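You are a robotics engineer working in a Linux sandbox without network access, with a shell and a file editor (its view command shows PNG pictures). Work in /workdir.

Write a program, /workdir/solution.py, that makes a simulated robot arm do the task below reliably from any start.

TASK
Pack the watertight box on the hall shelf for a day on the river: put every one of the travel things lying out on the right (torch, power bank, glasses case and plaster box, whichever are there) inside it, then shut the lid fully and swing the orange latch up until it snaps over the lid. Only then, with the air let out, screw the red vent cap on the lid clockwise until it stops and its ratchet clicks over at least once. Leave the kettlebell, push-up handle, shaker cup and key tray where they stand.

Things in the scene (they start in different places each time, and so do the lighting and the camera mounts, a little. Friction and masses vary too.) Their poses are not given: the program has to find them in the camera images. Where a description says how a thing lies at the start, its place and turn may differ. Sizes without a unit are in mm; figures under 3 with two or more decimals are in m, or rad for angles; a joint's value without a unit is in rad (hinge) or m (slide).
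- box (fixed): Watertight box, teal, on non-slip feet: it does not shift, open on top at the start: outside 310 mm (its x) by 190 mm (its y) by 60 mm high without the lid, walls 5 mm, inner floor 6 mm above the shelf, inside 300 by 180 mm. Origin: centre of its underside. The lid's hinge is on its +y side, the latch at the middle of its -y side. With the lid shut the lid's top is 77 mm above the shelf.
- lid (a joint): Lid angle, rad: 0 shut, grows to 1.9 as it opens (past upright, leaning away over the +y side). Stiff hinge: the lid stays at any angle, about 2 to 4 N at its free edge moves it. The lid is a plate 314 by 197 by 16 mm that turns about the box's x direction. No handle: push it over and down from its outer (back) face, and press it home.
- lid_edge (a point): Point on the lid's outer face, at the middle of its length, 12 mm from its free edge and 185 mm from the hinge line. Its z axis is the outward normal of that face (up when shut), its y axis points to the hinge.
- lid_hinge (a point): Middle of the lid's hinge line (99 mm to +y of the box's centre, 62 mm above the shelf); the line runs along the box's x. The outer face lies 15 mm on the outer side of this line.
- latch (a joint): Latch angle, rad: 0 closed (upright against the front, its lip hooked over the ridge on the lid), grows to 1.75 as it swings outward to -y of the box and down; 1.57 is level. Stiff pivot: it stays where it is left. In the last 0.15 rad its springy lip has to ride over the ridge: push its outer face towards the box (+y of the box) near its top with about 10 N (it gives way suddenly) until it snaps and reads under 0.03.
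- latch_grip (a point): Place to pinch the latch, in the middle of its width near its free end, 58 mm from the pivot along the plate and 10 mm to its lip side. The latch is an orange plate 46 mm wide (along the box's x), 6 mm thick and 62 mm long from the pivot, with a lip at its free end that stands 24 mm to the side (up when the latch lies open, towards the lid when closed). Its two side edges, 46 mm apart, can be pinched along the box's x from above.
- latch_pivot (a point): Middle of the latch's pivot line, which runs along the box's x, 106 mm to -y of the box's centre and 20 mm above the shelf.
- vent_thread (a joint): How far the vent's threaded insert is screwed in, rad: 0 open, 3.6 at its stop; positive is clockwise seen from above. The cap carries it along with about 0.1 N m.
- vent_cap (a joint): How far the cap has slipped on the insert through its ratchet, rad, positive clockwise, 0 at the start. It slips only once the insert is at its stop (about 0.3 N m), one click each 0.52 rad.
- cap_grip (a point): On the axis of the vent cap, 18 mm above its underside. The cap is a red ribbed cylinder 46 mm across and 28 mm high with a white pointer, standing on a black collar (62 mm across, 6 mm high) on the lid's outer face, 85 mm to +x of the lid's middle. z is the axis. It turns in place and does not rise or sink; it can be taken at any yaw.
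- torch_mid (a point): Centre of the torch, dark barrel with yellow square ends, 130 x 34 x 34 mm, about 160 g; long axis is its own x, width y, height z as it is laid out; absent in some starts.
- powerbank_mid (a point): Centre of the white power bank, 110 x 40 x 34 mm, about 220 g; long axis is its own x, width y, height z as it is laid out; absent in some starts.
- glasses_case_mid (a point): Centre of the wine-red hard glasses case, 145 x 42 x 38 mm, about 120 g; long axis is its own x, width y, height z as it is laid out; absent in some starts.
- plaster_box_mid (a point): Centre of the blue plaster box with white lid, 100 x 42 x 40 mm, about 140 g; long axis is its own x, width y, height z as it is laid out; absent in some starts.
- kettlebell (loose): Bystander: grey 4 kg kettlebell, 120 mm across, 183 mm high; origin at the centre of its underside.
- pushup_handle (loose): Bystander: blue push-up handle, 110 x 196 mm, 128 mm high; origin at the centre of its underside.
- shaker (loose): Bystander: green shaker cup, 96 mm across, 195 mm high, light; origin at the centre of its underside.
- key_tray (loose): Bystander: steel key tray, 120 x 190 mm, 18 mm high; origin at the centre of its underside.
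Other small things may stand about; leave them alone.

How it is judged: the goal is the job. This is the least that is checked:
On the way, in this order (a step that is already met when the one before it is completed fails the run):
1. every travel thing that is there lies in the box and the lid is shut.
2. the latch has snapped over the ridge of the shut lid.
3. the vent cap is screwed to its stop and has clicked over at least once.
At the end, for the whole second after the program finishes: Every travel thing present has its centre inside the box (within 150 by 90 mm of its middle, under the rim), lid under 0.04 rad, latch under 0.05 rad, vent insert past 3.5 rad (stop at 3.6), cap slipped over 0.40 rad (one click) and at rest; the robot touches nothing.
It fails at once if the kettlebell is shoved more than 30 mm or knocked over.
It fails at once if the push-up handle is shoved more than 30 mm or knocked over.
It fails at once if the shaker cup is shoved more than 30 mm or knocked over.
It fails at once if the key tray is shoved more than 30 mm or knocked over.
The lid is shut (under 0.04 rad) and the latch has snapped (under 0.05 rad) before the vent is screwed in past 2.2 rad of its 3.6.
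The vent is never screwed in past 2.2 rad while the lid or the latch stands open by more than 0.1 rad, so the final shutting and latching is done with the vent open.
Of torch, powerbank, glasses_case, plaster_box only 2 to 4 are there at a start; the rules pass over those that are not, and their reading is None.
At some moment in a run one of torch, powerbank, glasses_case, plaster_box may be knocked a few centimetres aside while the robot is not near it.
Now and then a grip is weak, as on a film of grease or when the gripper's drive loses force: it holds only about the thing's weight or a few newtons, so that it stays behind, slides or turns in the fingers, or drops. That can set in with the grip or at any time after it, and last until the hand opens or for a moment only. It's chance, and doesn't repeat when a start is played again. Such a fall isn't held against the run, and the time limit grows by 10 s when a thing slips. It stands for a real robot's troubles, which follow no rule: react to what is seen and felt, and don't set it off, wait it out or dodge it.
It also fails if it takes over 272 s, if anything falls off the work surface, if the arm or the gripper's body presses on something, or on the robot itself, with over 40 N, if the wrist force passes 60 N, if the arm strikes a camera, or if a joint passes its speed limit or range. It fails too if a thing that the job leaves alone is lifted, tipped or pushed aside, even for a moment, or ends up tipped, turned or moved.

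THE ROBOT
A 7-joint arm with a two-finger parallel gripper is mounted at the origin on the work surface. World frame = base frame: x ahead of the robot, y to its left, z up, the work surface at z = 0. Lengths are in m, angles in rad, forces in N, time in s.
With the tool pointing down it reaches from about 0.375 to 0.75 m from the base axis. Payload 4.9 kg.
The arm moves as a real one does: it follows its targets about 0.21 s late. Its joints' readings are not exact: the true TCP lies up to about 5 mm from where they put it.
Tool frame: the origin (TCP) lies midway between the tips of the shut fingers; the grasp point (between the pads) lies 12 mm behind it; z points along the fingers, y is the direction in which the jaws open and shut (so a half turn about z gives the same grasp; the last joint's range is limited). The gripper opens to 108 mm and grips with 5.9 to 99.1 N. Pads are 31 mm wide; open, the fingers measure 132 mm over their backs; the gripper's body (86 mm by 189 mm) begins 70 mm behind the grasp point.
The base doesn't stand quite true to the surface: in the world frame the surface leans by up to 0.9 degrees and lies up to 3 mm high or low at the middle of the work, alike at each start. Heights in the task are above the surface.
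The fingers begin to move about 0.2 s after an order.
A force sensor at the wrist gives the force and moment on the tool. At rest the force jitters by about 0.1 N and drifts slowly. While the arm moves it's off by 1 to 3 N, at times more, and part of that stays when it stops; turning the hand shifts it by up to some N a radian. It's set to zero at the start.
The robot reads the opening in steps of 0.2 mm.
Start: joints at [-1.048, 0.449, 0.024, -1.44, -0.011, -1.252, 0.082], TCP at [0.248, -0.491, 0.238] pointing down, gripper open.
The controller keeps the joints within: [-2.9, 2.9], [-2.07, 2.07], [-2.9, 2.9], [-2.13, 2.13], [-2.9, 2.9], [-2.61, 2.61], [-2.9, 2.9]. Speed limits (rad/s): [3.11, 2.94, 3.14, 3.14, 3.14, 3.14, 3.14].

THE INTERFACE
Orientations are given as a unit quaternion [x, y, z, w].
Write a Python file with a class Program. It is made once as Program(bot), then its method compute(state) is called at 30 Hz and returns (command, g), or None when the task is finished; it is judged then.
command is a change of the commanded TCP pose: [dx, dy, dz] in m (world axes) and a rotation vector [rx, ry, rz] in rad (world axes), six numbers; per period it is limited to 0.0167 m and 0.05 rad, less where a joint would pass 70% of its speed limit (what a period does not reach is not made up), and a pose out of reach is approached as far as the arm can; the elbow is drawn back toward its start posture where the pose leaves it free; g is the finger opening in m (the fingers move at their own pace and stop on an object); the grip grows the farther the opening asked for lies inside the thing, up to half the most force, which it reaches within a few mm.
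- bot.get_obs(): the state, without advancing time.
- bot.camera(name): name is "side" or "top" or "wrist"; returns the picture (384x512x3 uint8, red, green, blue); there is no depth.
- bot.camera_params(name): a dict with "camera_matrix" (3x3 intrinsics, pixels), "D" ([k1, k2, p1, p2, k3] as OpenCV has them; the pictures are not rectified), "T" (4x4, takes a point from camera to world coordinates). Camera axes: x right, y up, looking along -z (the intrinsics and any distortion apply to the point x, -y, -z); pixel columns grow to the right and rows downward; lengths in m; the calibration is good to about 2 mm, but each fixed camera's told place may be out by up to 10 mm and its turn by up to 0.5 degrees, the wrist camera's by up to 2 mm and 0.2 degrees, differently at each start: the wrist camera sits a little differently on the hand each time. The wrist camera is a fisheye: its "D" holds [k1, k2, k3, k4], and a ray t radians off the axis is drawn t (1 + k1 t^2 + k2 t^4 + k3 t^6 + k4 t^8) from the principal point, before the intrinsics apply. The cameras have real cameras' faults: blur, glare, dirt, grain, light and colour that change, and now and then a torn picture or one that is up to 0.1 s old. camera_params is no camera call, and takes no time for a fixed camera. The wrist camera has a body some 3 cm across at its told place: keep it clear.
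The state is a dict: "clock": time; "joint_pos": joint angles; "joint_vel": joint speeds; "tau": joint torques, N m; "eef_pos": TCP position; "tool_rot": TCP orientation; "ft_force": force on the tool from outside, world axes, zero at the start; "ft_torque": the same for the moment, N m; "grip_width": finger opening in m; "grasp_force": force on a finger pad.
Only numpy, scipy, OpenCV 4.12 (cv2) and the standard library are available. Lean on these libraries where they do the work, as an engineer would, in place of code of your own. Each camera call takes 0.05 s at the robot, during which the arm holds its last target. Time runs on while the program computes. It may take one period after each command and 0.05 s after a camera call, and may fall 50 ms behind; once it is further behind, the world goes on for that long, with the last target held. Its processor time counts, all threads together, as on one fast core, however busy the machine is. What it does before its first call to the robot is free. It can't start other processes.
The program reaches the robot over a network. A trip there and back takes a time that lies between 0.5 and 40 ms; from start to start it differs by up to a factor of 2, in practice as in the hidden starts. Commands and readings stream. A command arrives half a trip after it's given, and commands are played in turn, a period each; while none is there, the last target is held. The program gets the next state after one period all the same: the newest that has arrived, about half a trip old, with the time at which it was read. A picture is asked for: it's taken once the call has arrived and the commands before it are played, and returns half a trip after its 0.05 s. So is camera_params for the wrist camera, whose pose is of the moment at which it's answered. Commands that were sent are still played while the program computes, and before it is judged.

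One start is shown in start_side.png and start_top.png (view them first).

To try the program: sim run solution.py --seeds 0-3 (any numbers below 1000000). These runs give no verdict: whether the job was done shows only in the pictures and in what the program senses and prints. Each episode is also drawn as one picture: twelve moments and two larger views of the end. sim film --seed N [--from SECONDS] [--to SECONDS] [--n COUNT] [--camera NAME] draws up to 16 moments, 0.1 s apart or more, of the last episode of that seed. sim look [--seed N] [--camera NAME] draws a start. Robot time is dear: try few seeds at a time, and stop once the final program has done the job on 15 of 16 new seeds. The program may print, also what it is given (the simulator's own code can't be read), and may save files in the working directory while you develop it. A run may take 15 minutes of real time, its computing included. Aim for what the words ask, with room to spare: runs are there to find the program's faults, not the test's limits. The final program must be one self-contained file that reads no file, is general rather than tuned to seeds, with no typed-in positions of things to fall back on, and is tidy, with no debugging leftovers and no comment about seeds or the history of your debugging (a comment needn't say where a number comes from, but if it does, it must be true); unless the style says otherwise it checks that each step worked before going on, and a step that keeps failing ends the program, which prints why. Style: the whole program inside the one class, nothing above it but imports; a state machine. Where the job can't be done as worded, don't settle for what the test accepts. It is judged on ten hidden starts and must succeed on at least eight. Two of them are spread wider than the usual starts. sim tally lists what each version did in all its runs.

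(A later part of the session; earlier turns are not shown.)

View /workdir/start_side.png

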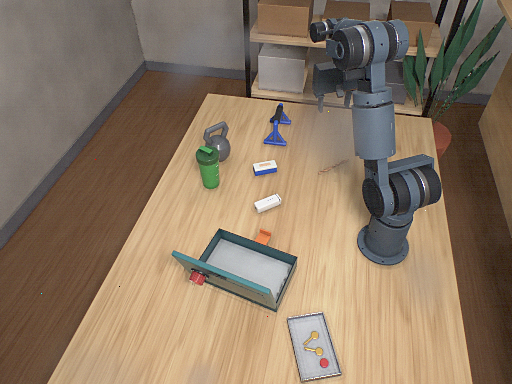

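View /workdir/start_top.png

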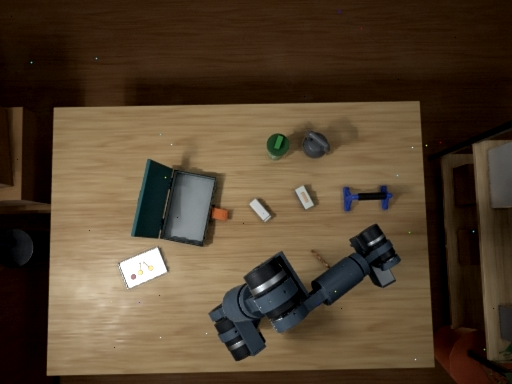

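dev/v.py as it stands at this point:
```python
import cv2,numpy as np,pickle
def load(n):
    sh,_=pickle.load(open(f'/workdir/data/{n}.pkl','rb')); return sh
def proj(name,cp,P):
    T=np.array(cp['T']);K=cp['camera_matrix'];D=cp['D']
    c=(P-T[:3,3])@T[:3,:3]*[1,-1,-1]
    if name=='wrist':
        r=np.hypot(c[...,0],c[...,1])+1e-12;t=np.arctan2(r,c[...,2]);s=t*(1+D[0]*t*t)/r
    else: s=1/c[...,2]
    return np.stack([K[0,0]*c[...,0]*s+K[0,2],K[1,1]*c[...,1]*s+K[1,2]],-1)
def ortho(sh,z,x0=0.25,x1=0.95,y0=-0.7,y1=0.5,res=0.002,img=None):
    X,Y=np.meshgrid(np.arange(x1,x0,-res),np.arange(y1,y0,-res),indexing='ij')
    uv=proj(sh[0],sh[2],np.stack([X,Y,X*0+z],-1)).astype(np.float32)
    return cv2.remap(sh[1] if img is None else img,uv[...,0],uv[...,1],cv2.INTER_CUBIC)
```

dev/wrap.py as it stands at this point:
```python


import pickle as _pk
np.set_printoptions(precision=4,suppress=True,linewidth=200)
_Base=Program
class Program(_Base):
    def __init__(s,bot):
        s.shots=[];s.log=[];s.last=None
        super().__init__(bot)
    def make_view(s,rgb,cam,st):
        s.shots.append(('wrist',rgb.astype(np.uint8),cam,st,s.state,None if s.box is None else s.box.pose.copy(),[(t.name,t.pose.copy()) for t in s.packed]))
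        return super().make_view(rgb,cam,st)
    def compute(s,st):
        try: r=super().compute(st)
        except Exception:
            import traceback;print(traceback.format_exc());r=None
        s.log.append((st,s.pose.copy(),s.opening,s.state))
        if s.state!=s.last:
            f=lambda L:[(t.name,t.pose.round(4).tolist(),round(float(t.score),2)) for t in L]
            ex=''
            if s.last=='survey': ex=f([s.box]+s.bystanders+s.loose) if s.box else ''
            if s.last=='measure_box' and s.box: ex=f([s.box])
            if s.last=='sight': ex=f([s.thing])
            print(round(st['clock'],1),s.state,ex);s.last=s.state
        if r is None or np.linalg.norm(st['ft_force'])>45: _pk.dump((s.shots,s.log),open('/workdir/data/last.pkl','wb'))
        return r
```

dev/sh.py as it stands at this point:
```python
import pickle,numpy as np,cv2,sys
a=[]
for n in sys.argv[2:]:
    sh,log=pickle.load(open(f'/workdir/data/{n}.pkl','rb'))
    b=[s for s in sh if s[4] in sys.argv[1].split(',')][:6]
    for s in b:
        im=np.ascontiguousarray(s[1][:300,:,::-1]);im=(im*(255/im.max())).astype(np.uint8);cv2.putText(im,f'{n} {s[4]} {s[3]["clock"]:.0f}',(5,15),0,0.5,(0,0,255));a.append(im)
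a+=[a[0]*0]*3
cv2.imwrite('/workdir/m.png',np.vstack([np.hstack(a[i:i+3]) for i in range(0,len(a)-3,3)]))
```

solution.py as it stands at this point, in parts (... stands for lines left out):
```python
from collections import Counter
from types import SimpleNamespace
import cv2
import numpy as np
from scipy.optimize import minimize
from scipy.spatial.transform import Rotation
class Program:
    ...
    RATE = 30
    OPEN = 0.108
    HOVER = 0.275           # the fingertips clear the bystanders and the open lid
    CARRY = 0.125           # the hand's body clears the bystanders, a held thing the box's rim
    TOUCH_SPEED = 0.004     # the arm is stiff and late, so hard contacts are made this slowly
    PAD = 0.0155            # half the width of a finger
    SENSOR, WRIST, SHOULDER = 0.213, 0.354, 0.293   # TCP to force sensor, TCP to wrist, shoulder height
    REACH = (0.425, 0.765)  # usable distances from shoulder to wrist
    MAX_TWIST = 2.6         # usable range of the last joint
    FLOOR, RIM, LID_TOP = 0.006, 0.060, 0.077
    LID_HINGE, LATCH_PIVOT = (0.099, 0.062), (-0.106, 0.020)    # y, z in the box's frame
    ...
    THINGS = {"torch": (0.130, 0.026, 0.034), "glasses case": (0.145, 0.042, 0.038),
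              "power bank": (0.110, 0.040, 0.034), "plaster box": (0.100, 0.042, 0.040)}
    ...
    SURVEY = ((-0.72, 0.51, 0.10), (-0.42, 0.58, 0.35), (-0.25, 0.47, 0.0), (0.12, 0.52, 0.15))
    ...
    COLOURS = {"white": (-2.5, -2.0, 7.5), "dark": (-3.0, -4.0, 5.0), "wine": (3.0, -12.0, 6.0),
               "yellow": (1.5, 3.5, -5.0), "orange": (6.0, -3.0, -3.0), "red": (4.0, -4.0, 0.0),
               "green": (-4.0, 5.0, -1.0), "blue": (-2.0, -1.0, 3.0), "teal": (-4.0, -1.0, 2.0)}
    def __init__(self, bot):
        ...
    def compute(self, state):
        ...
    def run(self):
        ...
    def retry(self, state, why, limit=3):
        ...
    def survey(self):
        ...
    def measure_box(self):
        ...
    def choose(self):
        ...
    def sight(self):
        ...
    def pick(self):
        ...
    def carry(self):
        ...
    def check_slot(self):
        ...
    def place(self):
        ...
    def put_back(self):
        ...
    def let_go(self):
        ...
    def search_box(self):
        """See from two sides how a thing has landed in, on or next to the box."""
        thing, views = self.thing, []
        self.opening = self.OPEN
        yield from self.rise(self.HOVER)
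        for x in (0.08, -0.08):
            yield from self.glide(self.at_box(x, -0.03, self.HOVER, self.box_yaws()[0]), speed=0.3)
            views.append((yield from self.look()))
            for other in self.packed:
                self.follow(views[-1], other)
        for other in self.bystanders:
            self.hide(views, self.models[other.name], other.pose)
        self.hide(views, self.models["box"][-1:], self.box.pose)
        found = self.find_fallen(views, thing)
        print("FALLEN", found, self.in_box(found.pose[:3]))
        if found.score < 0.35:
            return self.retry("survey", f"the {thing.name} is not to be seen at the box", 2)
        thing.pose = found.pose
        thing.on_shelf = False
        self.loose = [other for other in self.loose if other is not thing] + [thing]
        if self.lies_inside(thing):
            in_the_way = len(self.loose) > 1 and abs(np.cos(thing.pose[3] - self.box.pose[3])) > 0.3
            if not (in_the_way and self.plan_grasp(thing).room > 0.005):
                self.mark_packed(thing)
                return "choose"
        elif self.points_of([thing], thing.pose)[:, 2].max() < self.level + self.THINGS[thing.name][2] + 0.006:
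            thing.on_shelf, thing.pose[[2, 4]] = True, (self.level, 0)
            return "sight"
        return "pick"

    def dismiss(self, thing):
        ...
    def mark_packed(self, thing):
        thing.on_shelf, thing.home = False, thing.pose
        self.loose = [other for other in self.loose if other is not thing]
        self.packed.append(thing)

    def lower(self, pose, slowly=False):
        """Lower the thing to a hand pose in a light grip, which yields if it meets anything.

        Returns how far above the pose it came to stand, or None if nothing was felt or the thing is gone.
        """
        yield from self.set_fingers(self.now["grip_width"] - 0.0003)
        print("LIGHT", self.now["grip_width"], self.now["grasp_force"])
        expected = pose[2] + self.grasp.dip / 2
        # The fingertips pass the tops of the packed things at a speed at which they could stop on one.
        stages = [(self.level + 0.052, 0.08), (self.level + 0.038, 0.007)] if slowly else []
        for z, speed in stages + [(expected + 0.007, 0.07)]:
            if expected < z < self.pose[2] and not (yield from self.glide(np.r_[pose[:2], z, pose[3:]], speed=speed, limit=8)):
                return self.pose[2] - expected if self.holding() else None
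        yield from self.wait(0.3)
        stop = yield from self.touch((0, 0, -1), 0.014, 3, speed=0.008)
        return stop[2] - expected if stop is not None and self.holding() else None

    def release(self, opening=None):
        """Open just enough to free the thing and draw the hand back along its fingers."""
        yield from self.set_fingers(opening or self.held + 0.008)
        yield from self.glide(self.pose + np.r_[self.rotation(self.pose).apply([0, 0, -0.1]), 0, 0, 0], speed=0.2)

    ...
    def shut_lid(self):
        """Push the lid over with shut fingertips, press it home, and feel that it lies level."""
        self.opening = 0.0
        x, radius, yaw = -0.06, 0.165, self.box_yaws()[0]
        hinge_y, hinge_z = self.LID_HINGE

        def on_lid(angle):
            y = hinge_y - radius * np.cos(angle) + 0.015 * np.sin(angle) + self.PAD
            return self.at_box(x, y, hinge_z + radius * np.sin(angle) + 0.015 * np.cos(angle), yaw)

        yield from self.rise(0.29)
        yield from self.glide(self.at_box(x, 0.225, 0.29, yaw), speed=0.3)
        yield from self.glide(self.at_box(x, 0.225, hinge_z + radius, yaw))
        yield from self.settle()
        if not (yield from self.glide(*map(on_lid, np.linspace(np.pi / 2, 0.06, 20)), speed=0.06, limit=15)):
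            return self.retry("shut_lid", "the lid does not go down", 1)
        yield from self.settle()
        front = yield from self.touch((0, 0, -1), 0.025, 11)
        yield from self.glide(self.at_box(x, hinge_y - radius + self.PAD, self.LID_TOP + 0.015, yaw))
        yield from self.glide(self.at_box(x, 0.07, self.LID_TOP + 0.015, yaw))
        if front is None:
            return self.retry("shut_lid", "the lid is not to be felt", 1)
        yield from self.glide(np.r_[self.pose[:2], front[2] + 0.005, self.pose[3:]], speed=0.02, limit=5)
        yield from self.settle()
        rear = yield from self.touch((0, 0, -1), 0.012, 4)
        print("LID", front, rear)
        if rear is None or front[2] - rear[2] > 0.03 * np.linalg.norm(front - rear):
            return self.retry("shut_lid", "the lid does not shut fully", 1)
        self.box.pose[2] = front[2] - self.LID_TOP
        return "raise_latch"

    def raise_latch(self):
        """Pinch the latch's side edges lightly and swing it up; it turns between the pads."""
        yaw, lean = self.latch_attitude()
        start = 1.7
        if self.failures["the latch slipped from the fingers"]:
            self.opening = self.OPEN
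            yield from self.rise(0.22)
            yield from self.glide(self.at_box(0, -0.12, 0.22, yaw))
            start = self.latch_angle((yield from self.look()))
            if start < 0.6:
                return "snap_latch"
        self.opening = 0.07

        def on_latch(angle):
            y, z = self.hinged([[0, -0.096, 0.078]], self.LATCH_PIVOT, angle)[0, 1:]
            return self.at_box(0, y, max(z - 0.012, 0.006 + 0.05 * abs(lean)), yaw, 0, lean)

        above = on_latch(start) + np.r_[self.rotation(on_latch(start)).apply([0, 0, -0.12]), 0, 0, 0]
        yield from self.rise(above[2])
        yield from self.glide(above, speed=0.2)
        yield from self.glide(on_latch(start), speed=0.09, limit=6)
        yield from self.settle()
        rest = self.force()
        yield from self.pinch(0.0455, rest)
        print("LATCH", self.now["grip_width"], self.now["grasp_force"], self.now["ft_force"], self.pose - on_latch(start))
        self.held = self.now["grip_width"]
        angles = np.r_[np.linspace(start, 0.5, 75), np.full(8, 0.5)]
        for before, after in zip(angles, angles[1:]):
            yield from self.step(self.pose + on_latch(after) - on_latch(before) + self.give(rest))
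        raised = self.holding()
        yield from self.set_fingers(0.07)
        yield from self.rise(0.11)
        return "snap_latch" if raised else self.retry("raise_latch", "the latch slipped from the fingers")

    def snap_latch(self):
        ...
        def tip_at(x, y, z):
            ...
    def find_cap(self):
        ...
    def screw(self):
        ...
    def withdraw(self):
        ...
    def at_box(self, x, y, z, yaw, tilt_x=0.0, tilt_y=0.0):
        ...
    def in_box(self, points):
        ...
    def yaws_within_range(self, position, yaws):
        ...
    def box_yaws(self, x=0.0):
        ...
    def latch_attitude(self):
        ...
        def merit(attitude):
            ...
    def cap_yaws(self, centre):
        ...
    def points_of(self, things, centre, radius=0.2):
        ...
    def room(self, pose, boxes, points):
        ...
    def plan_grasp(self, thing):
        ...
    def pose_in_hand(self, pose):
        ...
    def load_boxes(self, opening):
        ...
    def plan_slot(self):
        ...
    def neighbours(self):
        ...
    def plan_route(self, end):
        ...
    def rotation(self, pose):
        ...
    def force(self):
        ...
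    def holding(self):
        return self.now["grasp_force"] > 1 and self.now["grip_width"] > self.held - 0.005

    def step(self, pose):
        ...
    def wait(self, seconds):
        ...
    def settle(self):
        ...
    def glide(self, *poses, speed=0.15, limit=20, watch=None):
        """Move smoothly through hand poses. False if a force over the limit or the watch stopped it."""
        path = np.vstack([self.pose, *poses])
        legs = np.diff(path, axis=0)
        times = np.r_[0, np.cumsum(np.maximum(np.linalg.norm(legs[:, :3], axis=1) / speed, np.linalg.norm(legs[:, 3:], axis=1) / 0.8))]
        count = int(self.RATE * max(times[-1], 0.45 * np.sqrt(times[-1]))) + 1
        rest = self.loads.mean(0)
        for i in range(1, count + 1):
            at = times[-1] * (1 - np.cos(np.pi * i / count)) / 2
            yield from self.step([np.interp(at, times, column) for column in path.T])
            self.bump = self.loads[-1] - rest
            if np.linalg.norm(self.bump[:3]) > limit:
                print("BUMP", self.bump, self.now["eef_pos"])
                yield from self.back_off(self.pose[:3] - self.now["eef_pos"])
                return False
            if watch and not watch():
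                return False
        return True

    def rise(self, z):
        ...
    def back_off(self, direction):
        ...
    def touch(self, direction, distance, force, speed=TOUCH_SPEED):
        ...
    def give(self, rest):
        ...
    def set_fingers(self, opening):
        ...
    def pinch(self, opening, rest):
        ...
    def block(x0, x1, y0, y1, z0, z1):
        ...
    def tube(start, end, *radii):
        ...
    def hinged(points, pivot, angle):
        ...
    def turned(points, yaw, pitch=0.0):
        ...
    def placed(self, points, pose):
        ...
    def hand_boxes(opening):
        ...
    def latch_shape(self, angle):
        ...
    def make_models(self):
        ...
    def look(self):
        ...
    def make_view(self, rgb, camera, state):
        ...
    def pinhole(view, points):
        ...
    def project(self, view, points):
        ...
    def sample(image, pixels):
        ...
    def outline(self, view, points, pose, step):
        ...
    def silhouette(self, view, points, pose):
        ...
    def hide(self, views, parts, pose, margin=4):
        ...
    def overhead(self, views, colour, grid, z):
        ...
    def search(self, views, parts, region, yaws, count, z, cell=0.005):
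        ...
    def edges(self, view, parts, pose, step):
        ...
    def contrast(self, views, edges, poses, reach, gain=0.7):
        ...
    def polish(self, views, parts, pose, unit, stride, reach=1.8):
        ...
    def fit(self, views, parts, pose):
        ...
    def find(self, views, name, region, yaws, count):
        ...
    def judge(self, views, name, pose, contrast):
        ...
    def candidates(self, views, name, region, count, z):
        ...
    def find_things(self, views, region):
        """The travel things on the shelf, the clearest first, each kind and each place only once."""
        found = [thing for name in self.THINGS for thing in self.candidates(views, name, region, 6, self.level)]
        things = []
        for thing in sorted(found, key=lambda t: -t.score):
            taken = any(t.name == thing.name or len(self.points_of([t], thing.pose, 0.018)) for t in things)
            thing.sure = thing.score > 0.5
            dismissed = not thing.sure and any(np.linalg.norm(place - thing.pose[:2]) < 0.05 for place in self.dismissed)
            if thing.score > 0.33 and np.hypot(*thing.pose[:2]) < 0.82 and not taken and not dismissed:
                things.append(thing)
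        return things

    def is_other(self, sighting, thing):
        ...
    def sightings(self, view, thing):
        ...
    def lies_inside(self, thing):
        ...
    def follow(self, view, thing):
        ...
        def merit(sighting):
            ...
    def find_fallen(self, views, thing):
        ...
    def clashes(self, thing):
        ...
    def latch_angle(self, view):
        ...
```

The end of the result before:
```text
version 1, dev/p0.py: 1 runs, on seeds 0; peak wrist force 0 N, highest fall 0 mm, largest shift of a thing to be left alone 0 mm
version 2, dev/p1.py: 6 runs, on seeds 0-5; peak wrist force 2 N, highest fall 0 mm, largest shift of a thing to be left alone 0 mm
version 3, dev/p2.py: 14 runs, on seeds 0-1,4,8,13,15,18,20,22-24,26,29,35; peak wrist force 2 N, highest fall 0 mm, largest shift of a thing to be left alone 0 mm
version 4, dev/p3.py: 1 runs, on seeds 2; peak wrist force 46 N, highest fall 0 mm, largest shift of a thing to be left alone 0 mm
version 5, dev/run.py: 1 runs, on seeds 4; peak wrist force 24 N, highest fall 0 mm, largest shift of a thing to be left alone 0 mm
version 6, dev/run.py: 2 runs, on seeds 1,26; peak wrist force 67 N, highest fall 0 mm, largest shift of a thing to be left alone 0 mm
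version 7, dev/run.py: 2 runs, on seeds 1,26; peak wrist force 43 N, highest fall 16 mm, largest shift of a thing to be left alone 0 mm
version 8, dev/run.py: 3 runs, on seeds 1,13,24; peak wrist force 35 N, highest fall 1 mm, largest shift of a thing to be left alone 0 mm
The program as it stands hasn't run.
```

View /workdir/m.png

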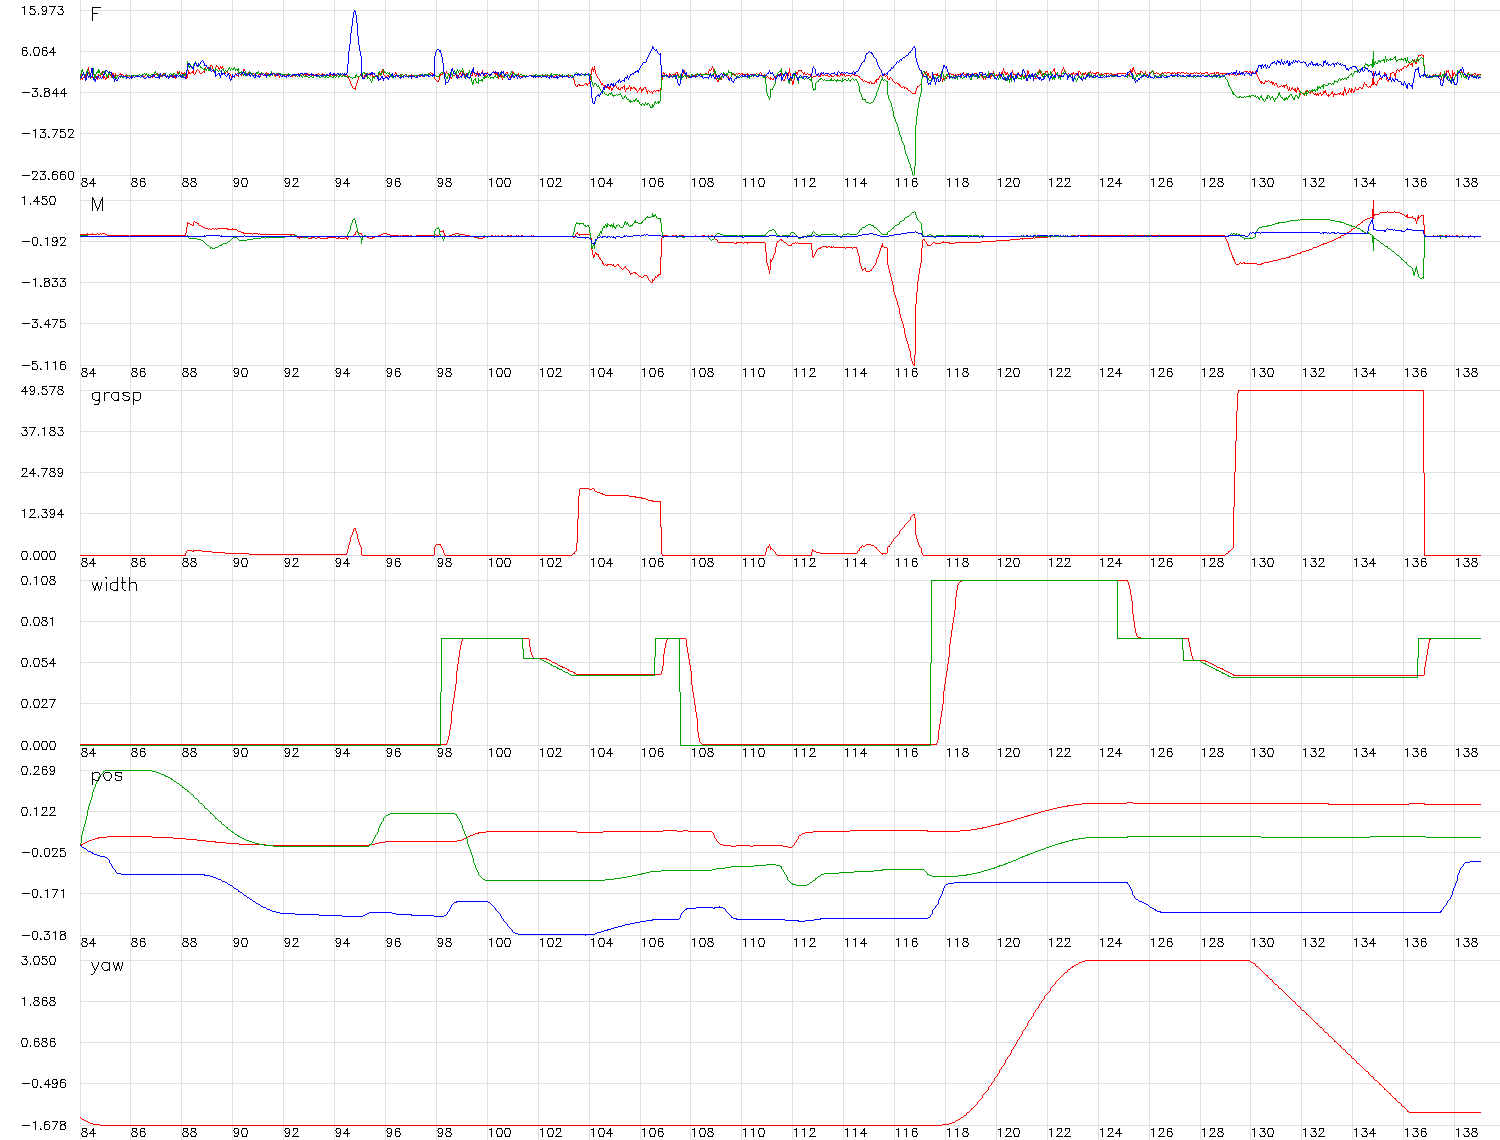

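```bash
cd /workdir; python3 - <<'E'
import sys;sys.path.insert(0,'dev')
from v import *
for n,turn in (('r26',3.185),('r1',3.045),('r13',3.208),('r24',3.022)):
    s=[s for s in load(n) if s[4]=='find_cap'][0];b=s[5]
    c=b[:3]+[0.085*np.cos(b[3]),0.085*np.sin(b[3]),0.111]
    im=ortho(s,c[2],c[0]-.04,c[0]+.04,c[1]-.04,c[1]+.04,0.0005).astype(float)
    red=(np.log(im[...,0]+8)-np.log(im[...,1]+8)>0.3).astype(np.uint8);(u,v),r=cv2.minEnclosingCircle(np.argwhere(red)[:,::-1].astype(np.float32))
    Y,X=np.mgrid[:im.shape[0],:im.shape[1]];m=(np.hypot(X-u,Y-v)<32);g=im[...,1]*m;w=g>0.8*g.max()
    a=np.arctan2(-(X[w].mean()-u),-(Y[w].mean()-v))-b[3];print(n,'pointer',round(a,2),'pointer at stop',round((a-turn)%6.283,2))
s=open('solution.py').read()
def rep(a,b,n=1):
    global s
    assert s.count(a)>=1,a
    s=s.replace(a,b)
rep('''self.now["grasp_force"] > 1 and self.now["grip_width"] > self.held - 0.005''','''self.now["grasp_force"] > 1 or self.now["grip_width"] > self.opening + 0.002''')
rep("opening or self.held + 0.008",'opening or self.now["grip_width"] + 0.008')
rep("(0, 0, -1), 0.014, 3, speed=0.008)","(0, 0, -1), 0.015 + self.grasp.dip, 3, speed=0.008)")
rep('''        self.held = self.now["grip_width"]
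        angles''','''        angles''')
rep('''        found = [thing for name in self.THINGS for thing''','''        names = [name for name in self.THINGS if all(name != thing.name for thing in self.packed)]
        found = [thing for name in names for thing''')
open('solution.py','w').write(s)
E
cat > dev/inj.py <<'E'

_B2=Program
class Program(_B2):
    DROPS=__DROPS__
    until=-1
    def compute(s,st):
        r=super().compute(st)
        if r is not None and s.state=='shut_lid':
            _pk.dump((s.shots,s.log),open('/workdir/data/last.pkl','wb'));return None
        if r is None: return r
        if s.state=='carry' and s.DROPS and st['clock']>s.until+3 and s.in_box(s.pose[:3])[1]>s.DROPS[0]:
            s.until=st['clock']+0.3;print('INJECT',s.DROPS[0],st['clock']);s.DROPS=s.DROPS[1:]
        return (r[0],s.held+0.004) if st['clock']<s.until else r
E
cat > dev/gi.sh <<'E'
cd /workdir; (cat solution.py dev/wrap.py; sed "s/__DROPS__/$2/" dev/inj.py) > dev/run.py
rm -f data/last.pkl; sim run dev/run.py --seeds $1 | cut -c1-250; mv data/last.pkl data/i$1.pkl
E
bash dev/gi.sh 29 "[-0.33,-0.16,-0.11]"
```

```text
r26 pointer -0.5 pointer at stop 2.6
r1 pointer -0.69 pointer at stop 2.55
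r13 pointer -0.38 pointer at stop 2.69
r24 pointer -0.57 pointer at stop 2.69
seed 29: ran (123.42 s, 5.97 s of it while the program computed)
  peaks (forces smoothed over 0.04 s; joint_speed as a share of its limit): {'wrist_N': 28.03, 'joint_speed': 0.6}
  printed:
    0.0 survey 
    7.2 measure_box [('box', [0.452, 0.2507, 0.0, -0.0923, 0.0], 0.64), ('shaker', [0.8051, -0.0963, 0.0, 0.3387, 0.0], 0.47), ('handle', [0.509, -0.5673, 0.0, 2.9492, 0.0], 0.8), ('kettlebell', [0.7474, -0.3348, 0.0, 1.3695, 0.0], 0.55), ('power ban
    11.9 sight [('box', [0.4573, 0.255, 0.0, -0.1068, 0.0], 0.64)]
       FOLLOW plaster box (array([ 0.0033,  0.0002,  0.    , -0.0005,  0.    ]), np.float64(0.6543188550763797))
    15.2 pick [('power bank', [0.5275, -0.3521, 0.0, 0.7957, 0.0], 0.74)]
    TOUCH 0.0027223421972249803 [ 0.5275 -0.3521  0.0117 -2.3458  0.      0.    ] 0.05027147 -0.0
    HELD 0.039909 49.32472229003906
    22.1 carry 
    INJECT -0.33 23.3583
    24.1 let_go 
    Trying again: the power bank slipped from the fingers.
    25.7 search_box 
    FALLEN namespace(name='power bank', pose=array([0.5575, 0.2118, 0.0067, 1.423 , 0.    ]), score=np.float64(0.2415664474487124), on_shelf=True) [ 0.1043 -0.0323  0.004 ]
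    Trying again: the power bank is not to be seen at the box.
    28.9 survey 
    37.8 sight [('box', [0.4573, 0.255, 0.0027, -0.1068, 0.0], 0.64), ('shaker', [0.8051, -0.0963, 0.0, 0.3387, 0.0], 0.47), ('handle', [0.5106, -0.5651, 0.0, 2.9493, 0.0], 0.8), ('kettlebell', [0.7474, -0.3348, 0.0, 1.3695, 0.0], 0.55), ('plaster bo
    40.7 pick [('power bank', [0.4739, -0.0523, 0.0027, 1.3655, 0.0], 0.62)]
    TOUCH 0.0030171780301870357 [ 0.4739 -0.0523  0.012  -1.7761  0.      0.    ] 0.078029566 -0.0
    HELD 0.033866999999999994 49.205211997032166
    47.6 carry 
    INJECT -0.16 48.5667
    49.2 let_go 
    Trying again: the power bank slipped from the fingers.
    50.9 search_box 
    FALLEN namespace(name='power bank', pose=array([ 0.5542,  0.1063,  0.0357,  1.7267, -0.5896]), score=np.float64(0.5940851873968545), on_shelf=True) [ 0.1122 -0.1375  0.0327]
    53.3 pick 
    HELD 0.033866999999999994 49.2955806478858
    63.7 carry 
    INJECT -0.11 63.9417
    64.5 place 
    LIGHT 0.037047 0.0
    BUMP [-0.016  -1.8507 33.0024  0.0845  1.1035  0.06  ] [0.5589 0.2438 0.0418]
    PLACE None [0.102 0.    0.015]
    Trying again: the power bank did not go down as expected.
    67.8 search_box 
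    FALLEN namespace(name='power bank', pose=array([0.4821, 0.2882, 0.007 , 2.7966, 0.    ]), score=np.float64(0.5712865731353655), on_shelf=True) [0.021  0.0357 0.004 ]
    70.9 pick 
    HELD 0.043884 46.756226604517224
    86.3 carry 
    88.2 place 
    LIGHT 0.044202 25.056659005768633
    PLACE -0.0034615950224162542 [ 0.098  -0.0308  0.0257]
    93.0 choose 
    93.8 sight 
    96.5 pick [('plaster box', [0.358, -0.2771, 0.003, 0.4405, 0.0], 0.74)]
    TOUCH 0.0006805882541405916 [ 0.358  -0.2771  0.0097  0.4405  0.      0.    ] 1.0 0.0
    HELD 0.041817 49.40235793590546
    104.1 carry 
    107.7 place 
    LIGHT 0.041976 20.748961865901947
    PLACE 0.002300159036003238 [-0.098  0.     0.015]
    112.1 survey 
    121.4 shut_lid [('box', [0.4573, 0.255, 0.0007, -0.1068, 0.0], 0.64), ('shaker', [0.8051, -0.0963, 0.0, 0.3387, 0.0], 0.47), ('handle', [0.5106, -0.5651, 0.0, 2.9493, 0.0], 0.8), ('kettlebell', [0.7474, -0.3348, 0.0, 1.3695, 0.0], 0.55)]
seed 29 drawn, picture: /workdir/pics/film_31_29.png
1 run
```

```bash
cd /workdir; python3 - <<'E'
s=open('solution.py').read()
def rep(a,b,n=1):
    global s
    assert s.count(a)>=1,a
    s=s.replace(a,b)
rep('''            if expected < z < self.pose[2] and not (yield from self.glide(np.r_[pose[:2], z, pose[3:]], speed=speed, limit=8)):
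                return self.pose[2] - expected if self.holding() else None
''','''            if expected < z < self.pose[2]:
                if not (yield from self.glide(np.r_[pose[:2], z, pose[3:]], speed=speed, limit=8, watch=self.holding)):
                    return self.pose[2] - expected if self.holding() else None
''')
rep('''        yield from self.set_fingers(self.now["grip_width"] - 0.0003)
''','''        self.opening = self.now["grip_width"] - 0.0003
        yield from self.settle()
''')
rep('''            if np.linalg.norm(self.bump[:3]) > limit:
                print("BUMP", self.bump, self.now["eef_pos"])
                yield from self.back_off(self.pose[:3] - self.now["eef_pos"])
                return False
            if watch and not watch():
                return False
''','''            if np.linalg.norm(self.bump[:3]) > limit or (watch and not watch()):
                print("BUMP", self.bump, self.now["eef_pos"])
                yield from self.back_off(self.pose[:3] - self.now["eef_pos"])
                return False
''')
rep("in_the_way = len(self.loose) > 1 and","in_the_way = len(self.loose) > 2 and")
rep("        thing.on_shelf, thing.home = False, thing.pose\n","        thing.on_shelf, thing.home = False, self.pose_in_hand(self.slot)\n")
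open('solution.py','w').write(s)
import pickle,numpy as np
for n in ('r1','r13','r24','i29'):
    _,log=pickle.load(open(f'data/{n}.pkl','rb'))
    print(n,[(round(l[0]['clock'],1),l[3],int(np.abs(l[0]['joint_vel']).argmax()),round(float(np.abs(l[0]['joint_vel']).max()),2)) for l in log[::3] if np.abs(l[0]['joint_vel']).max()>1.7])
E
cat > dev/inj.py <<'E'

_B2=Program
class Program(_B2):
    DROPS=__DROPS__
    until=-1;done=set()
    def compute(s,st):
        r=super().compute(st)
        if r is not None and s.state=='shut_lid' and 'latch' not in s.DROPS:
            _pk.dump((s.shots,s.log),open('/workdir/data/last.pkl','wb'));return None
        if r is None: return r
        D=[d for d in s.DROPS if not isinstance(d,str)]
        if s.state=='carry' and D and len(s.packed)>=D[0][0] and st['clock']>s.until+3 and s.in_box(s.pose[:3])[1]>D[0][1]:
            s.until=st['clock']+0.3;print('INJECT',D[0],st['clock']);s.DROPS.remove(D[0]);s.w=st['grip_width']+0.004
        if s.state=='raise_latch' and 'latch' not in s.done and st['grasp_force']>5 and s.pose[2]>0.03:
            s.done.add('latch');s.until=st['clock']+1.6;s.w=0.056;print('INJECT latch')
        if s.state=='screw' and 'cap' not in s.done and st['grasp_force']>5 and s.pose[3]<1.2:
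            s.done.add('cap');s.until=st['clock']+5;s.w=0.052;print('INJECT cap')
        return (r[0],s.w) if st['clock']<s.until else r
E
bash dev/gi.sh 20 "[(0,-0.2),(1,-0.17),'latch']"
```

```text
r1 [(51.6, 'sight', 6, 1.72), (51.7, 'sight', 6, 1.82), (51.8, 'sight', 6, 1.84), (51.9, 'sight', 6, 1.8), (52.0, 'sight', 6, 1.7), (85.9, 'sight', 6, 1.75), (86.0, 'sight', 6, 1.95), (86.1, 'sight', 6, 2.02), (86.2, 'sight', 6, 1.96), (86.3, 'sight', 6, 1.76)]
r13 [(13.9, 'sight', 6, 1.82), (14.0, 'sight', 6, 1.98), (14.1, 'sight', 6, 2.09), (14.2, 'sight', 6, 2.14), (14.3, 'sight', 6, 2.13), (14.4, 'sight', 6, 2.06), (14.5, 'sight', 6, 1.92), (14.6, 'sight', 6, 1.73)]
r24 [(13.8, 'sight', 6, 1.7), (13.9, 'sight', 6, 1.77), (14.0, 'sight', 6, 1.79), (14.1, 'sight', 6, 1.77), (14.2, 'sight', 6, 1.7), (81.5, 'shut_lid', 6, 1.71)]
i29 [(39.5, 'sight', 6, 1.73), (39.6, 'sight', 6, 1.86), (39.7, 'sight', 6, 1.88), (39.8, 'sight', 6, 1.8)]
seed 20: ran (172.44 s, 4.44 s of it while the program computed)
  peaks (forces smoothed over 0.04 s; joint_speed as a share of its limit): {'wrist_N': 25.89, 'joint_speed': 0.6}
  printed:
    0.0 survey 
    7.3 measure_box [('box', [0.5688, 0.1468, 0.0, -0.1374, 0.0], 0.82), ('shaker', [0.8162, -0.1023, 0.0, 0.1119, 0.0], 0.63), ('handle', [0.4638, -0.549, 0.0, 3.0573, 0.0], 0.8), ('kettlebell', [0.6126, -0.4453, 0.0, -0.198, 0.0], 0.6), ('glasses c
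    12.7 sight [('box', [0.5706, 0.147, 0.0, -0.1404, 0.0], 0.82)]
       FOLLOW power bank (array([-0.0108,  0.0049,  0.    , -0.0069,  0.    ]), np.float64(0.46640639082844026))
    15.9 pick [('glasses case', [0.6276, -0.2773, 0.0, 3.0142, 0.0], 0.79)]
    TOUCH 0.0033891419056926103 [ 0.6275 -0.2782  0.0124 -0.1274 -0.0893  0.0114] 0.02370353 -0.0
    HELD 0.043088999999999995 48.00323573370406
    22.2 carry 
    INJECT (0, -0.2) 23.9
    BUMP [-1.183  -1.188  -0.2449 -0.1566  0.0161  0.0111] [ 0.6441 -0.034   0.125 ]
    24.9 let_go 
    Trying again: the glasses case slipped from the fingers.
    26.4 search_box 
    FALLEN namespace(name='glasses case', pose=array([ 0.6437, -0.0505,  0.0074,  1.3677,  0.    ]), score=np.float64(0.8322713040431733), on_shelf=True) [ 0.1    -0.1853  0.004 ]
    29.2 sight 
    31.7 pick [('glasses case', [0.642, -0.0529, 0.0034, 1.3734, 0.0], 0.78)]
    TOUCH 0.005197129676681455 [ 0.642  -0.0529  0.0142 -1.7682  0.      0.    ] 0.031206086 -0.0
    HELD 0.041976 49.25448417663574
    38.2 carry 
    39.3 place 
    LIGHT 0.042135 19.071906208992004
    PLACE -0.00013439160729715113 [0.098 0.    0.015]
    43.8 choose 
    44.6 sight 
    47.3 pick [('power bank', [0.4752, -0.3423, 0.0052, 2.7275, 0.0], 0.75)]
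    TOUCH 0.0015250563714463298 [ 0.4658 -0.3382  0.0105 -0.4141 -0.      0.    ] 0.017281257 -0.01025
    HELD 0.03975 49.5237135887146
    55.1 carry 
    INJECT (1, -0.17) 56.875
    BUMP [ 1.4084 -1.0386  2.71   -0.1194  0.0074  0.0081] [0.4637 0.0816 0.1261]
    57.8 let_go 
    Trying again: the power bank slipped from the fingers.
    59.5 search_box 
       FOLLOW glasses case (array([ 0.0016, -0.0001, -0.0037,  0.0029,  0.    ]), np.float64(0.7783270841084753))
       FOLLOW glasses case (array([ 0.0071,  0.0017,  0.    , -0.0407,  0.    ]), np.float64(0.6801574464877198))
    FALLEN namespace(name='power bank', pose=array([0.3812, 0.    , 0.0055, 1.4306, 0.    ]), score=np.float64(0.7292611106861825), on_shelf=True) [-0.167 -0.172  0.004]
    62.5 sight 
    64.6 pick [('power bank', [0.3808, -0.0, 0.0015, 1.4226, 0.0], 0.68)]
    TOUCH 0.0015136209638222705 [ 0.38   -0.      0.0106 -1.7189  0.      0.    ] 0.022354601 -0.0
    HELD 0.035934 47.501199130215355
    71.6 carry 
    72.9 place 
    LIGHT 0.036252 27.87288542533475
    PLACE 0.0006387115642895978 [-0.102 -0.     0.015]
    77.5 survey 
    86.8 shut_lid [('box', [0.5706, 0.147, 0.0015, -0.1404, 0.0], 0.82), ('shaker', [0.8187, -0.1008, 0.0, 0.2261, 0.0], 0.63), ('handle', [0.4627, -0.5488, 0.0, 3.0567, 0.0], 0.8), ('kettlebell', [0.6126, -0.4453, 0.0, -0.198, 0.0], 0.6)]
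    LID [0.5044 0.1063 0.0804] [0.521  0.2246 0.0813]
    103.3 raise_latch 
    LATCH 0.045951 19.314035197603516 [-4.3174  2.3272  1.6475] [-0.0018  0.0005  0.      0.      0.      0.    ]
    INJECT latch
    Trying again: the latch slipped from the fingers.
    LATCH 0.045951 20.303419801639393 [-4.7874 -0.211   1.4736] [-0.0019  0.      0.      0.      0.      0.    ]
    122.2 snap_latch 
    SNAP [0.5002 0.0416 0.0695] [0.5534 0.0236 0.0738] 0.010405119279011072 -0.12457143940145478
    132.5 find_cap 
    CAP [-0.002   0.0016  0.    ] 0.7020060906184329
    139.7 screw 
    INJECT cap
    JUMPS 2.9500000000000037 [inf] 0.023084513779512473
    Trying again: the vent cap has not clicked.
    JUMPS 2.9500000000000037 [inf, np.float64(1.7249999999999996), np.float64(1.2116666666666642), np.float64(0.6749999999999969)] 0.13712000658036577
    169.3 withdraw 
    The box is packed, shut and latched, and the vent is screwed in.
    171.0 end 
seed 20 drawn, picture: /workdir/pics/film_32_20.png
1 run
```

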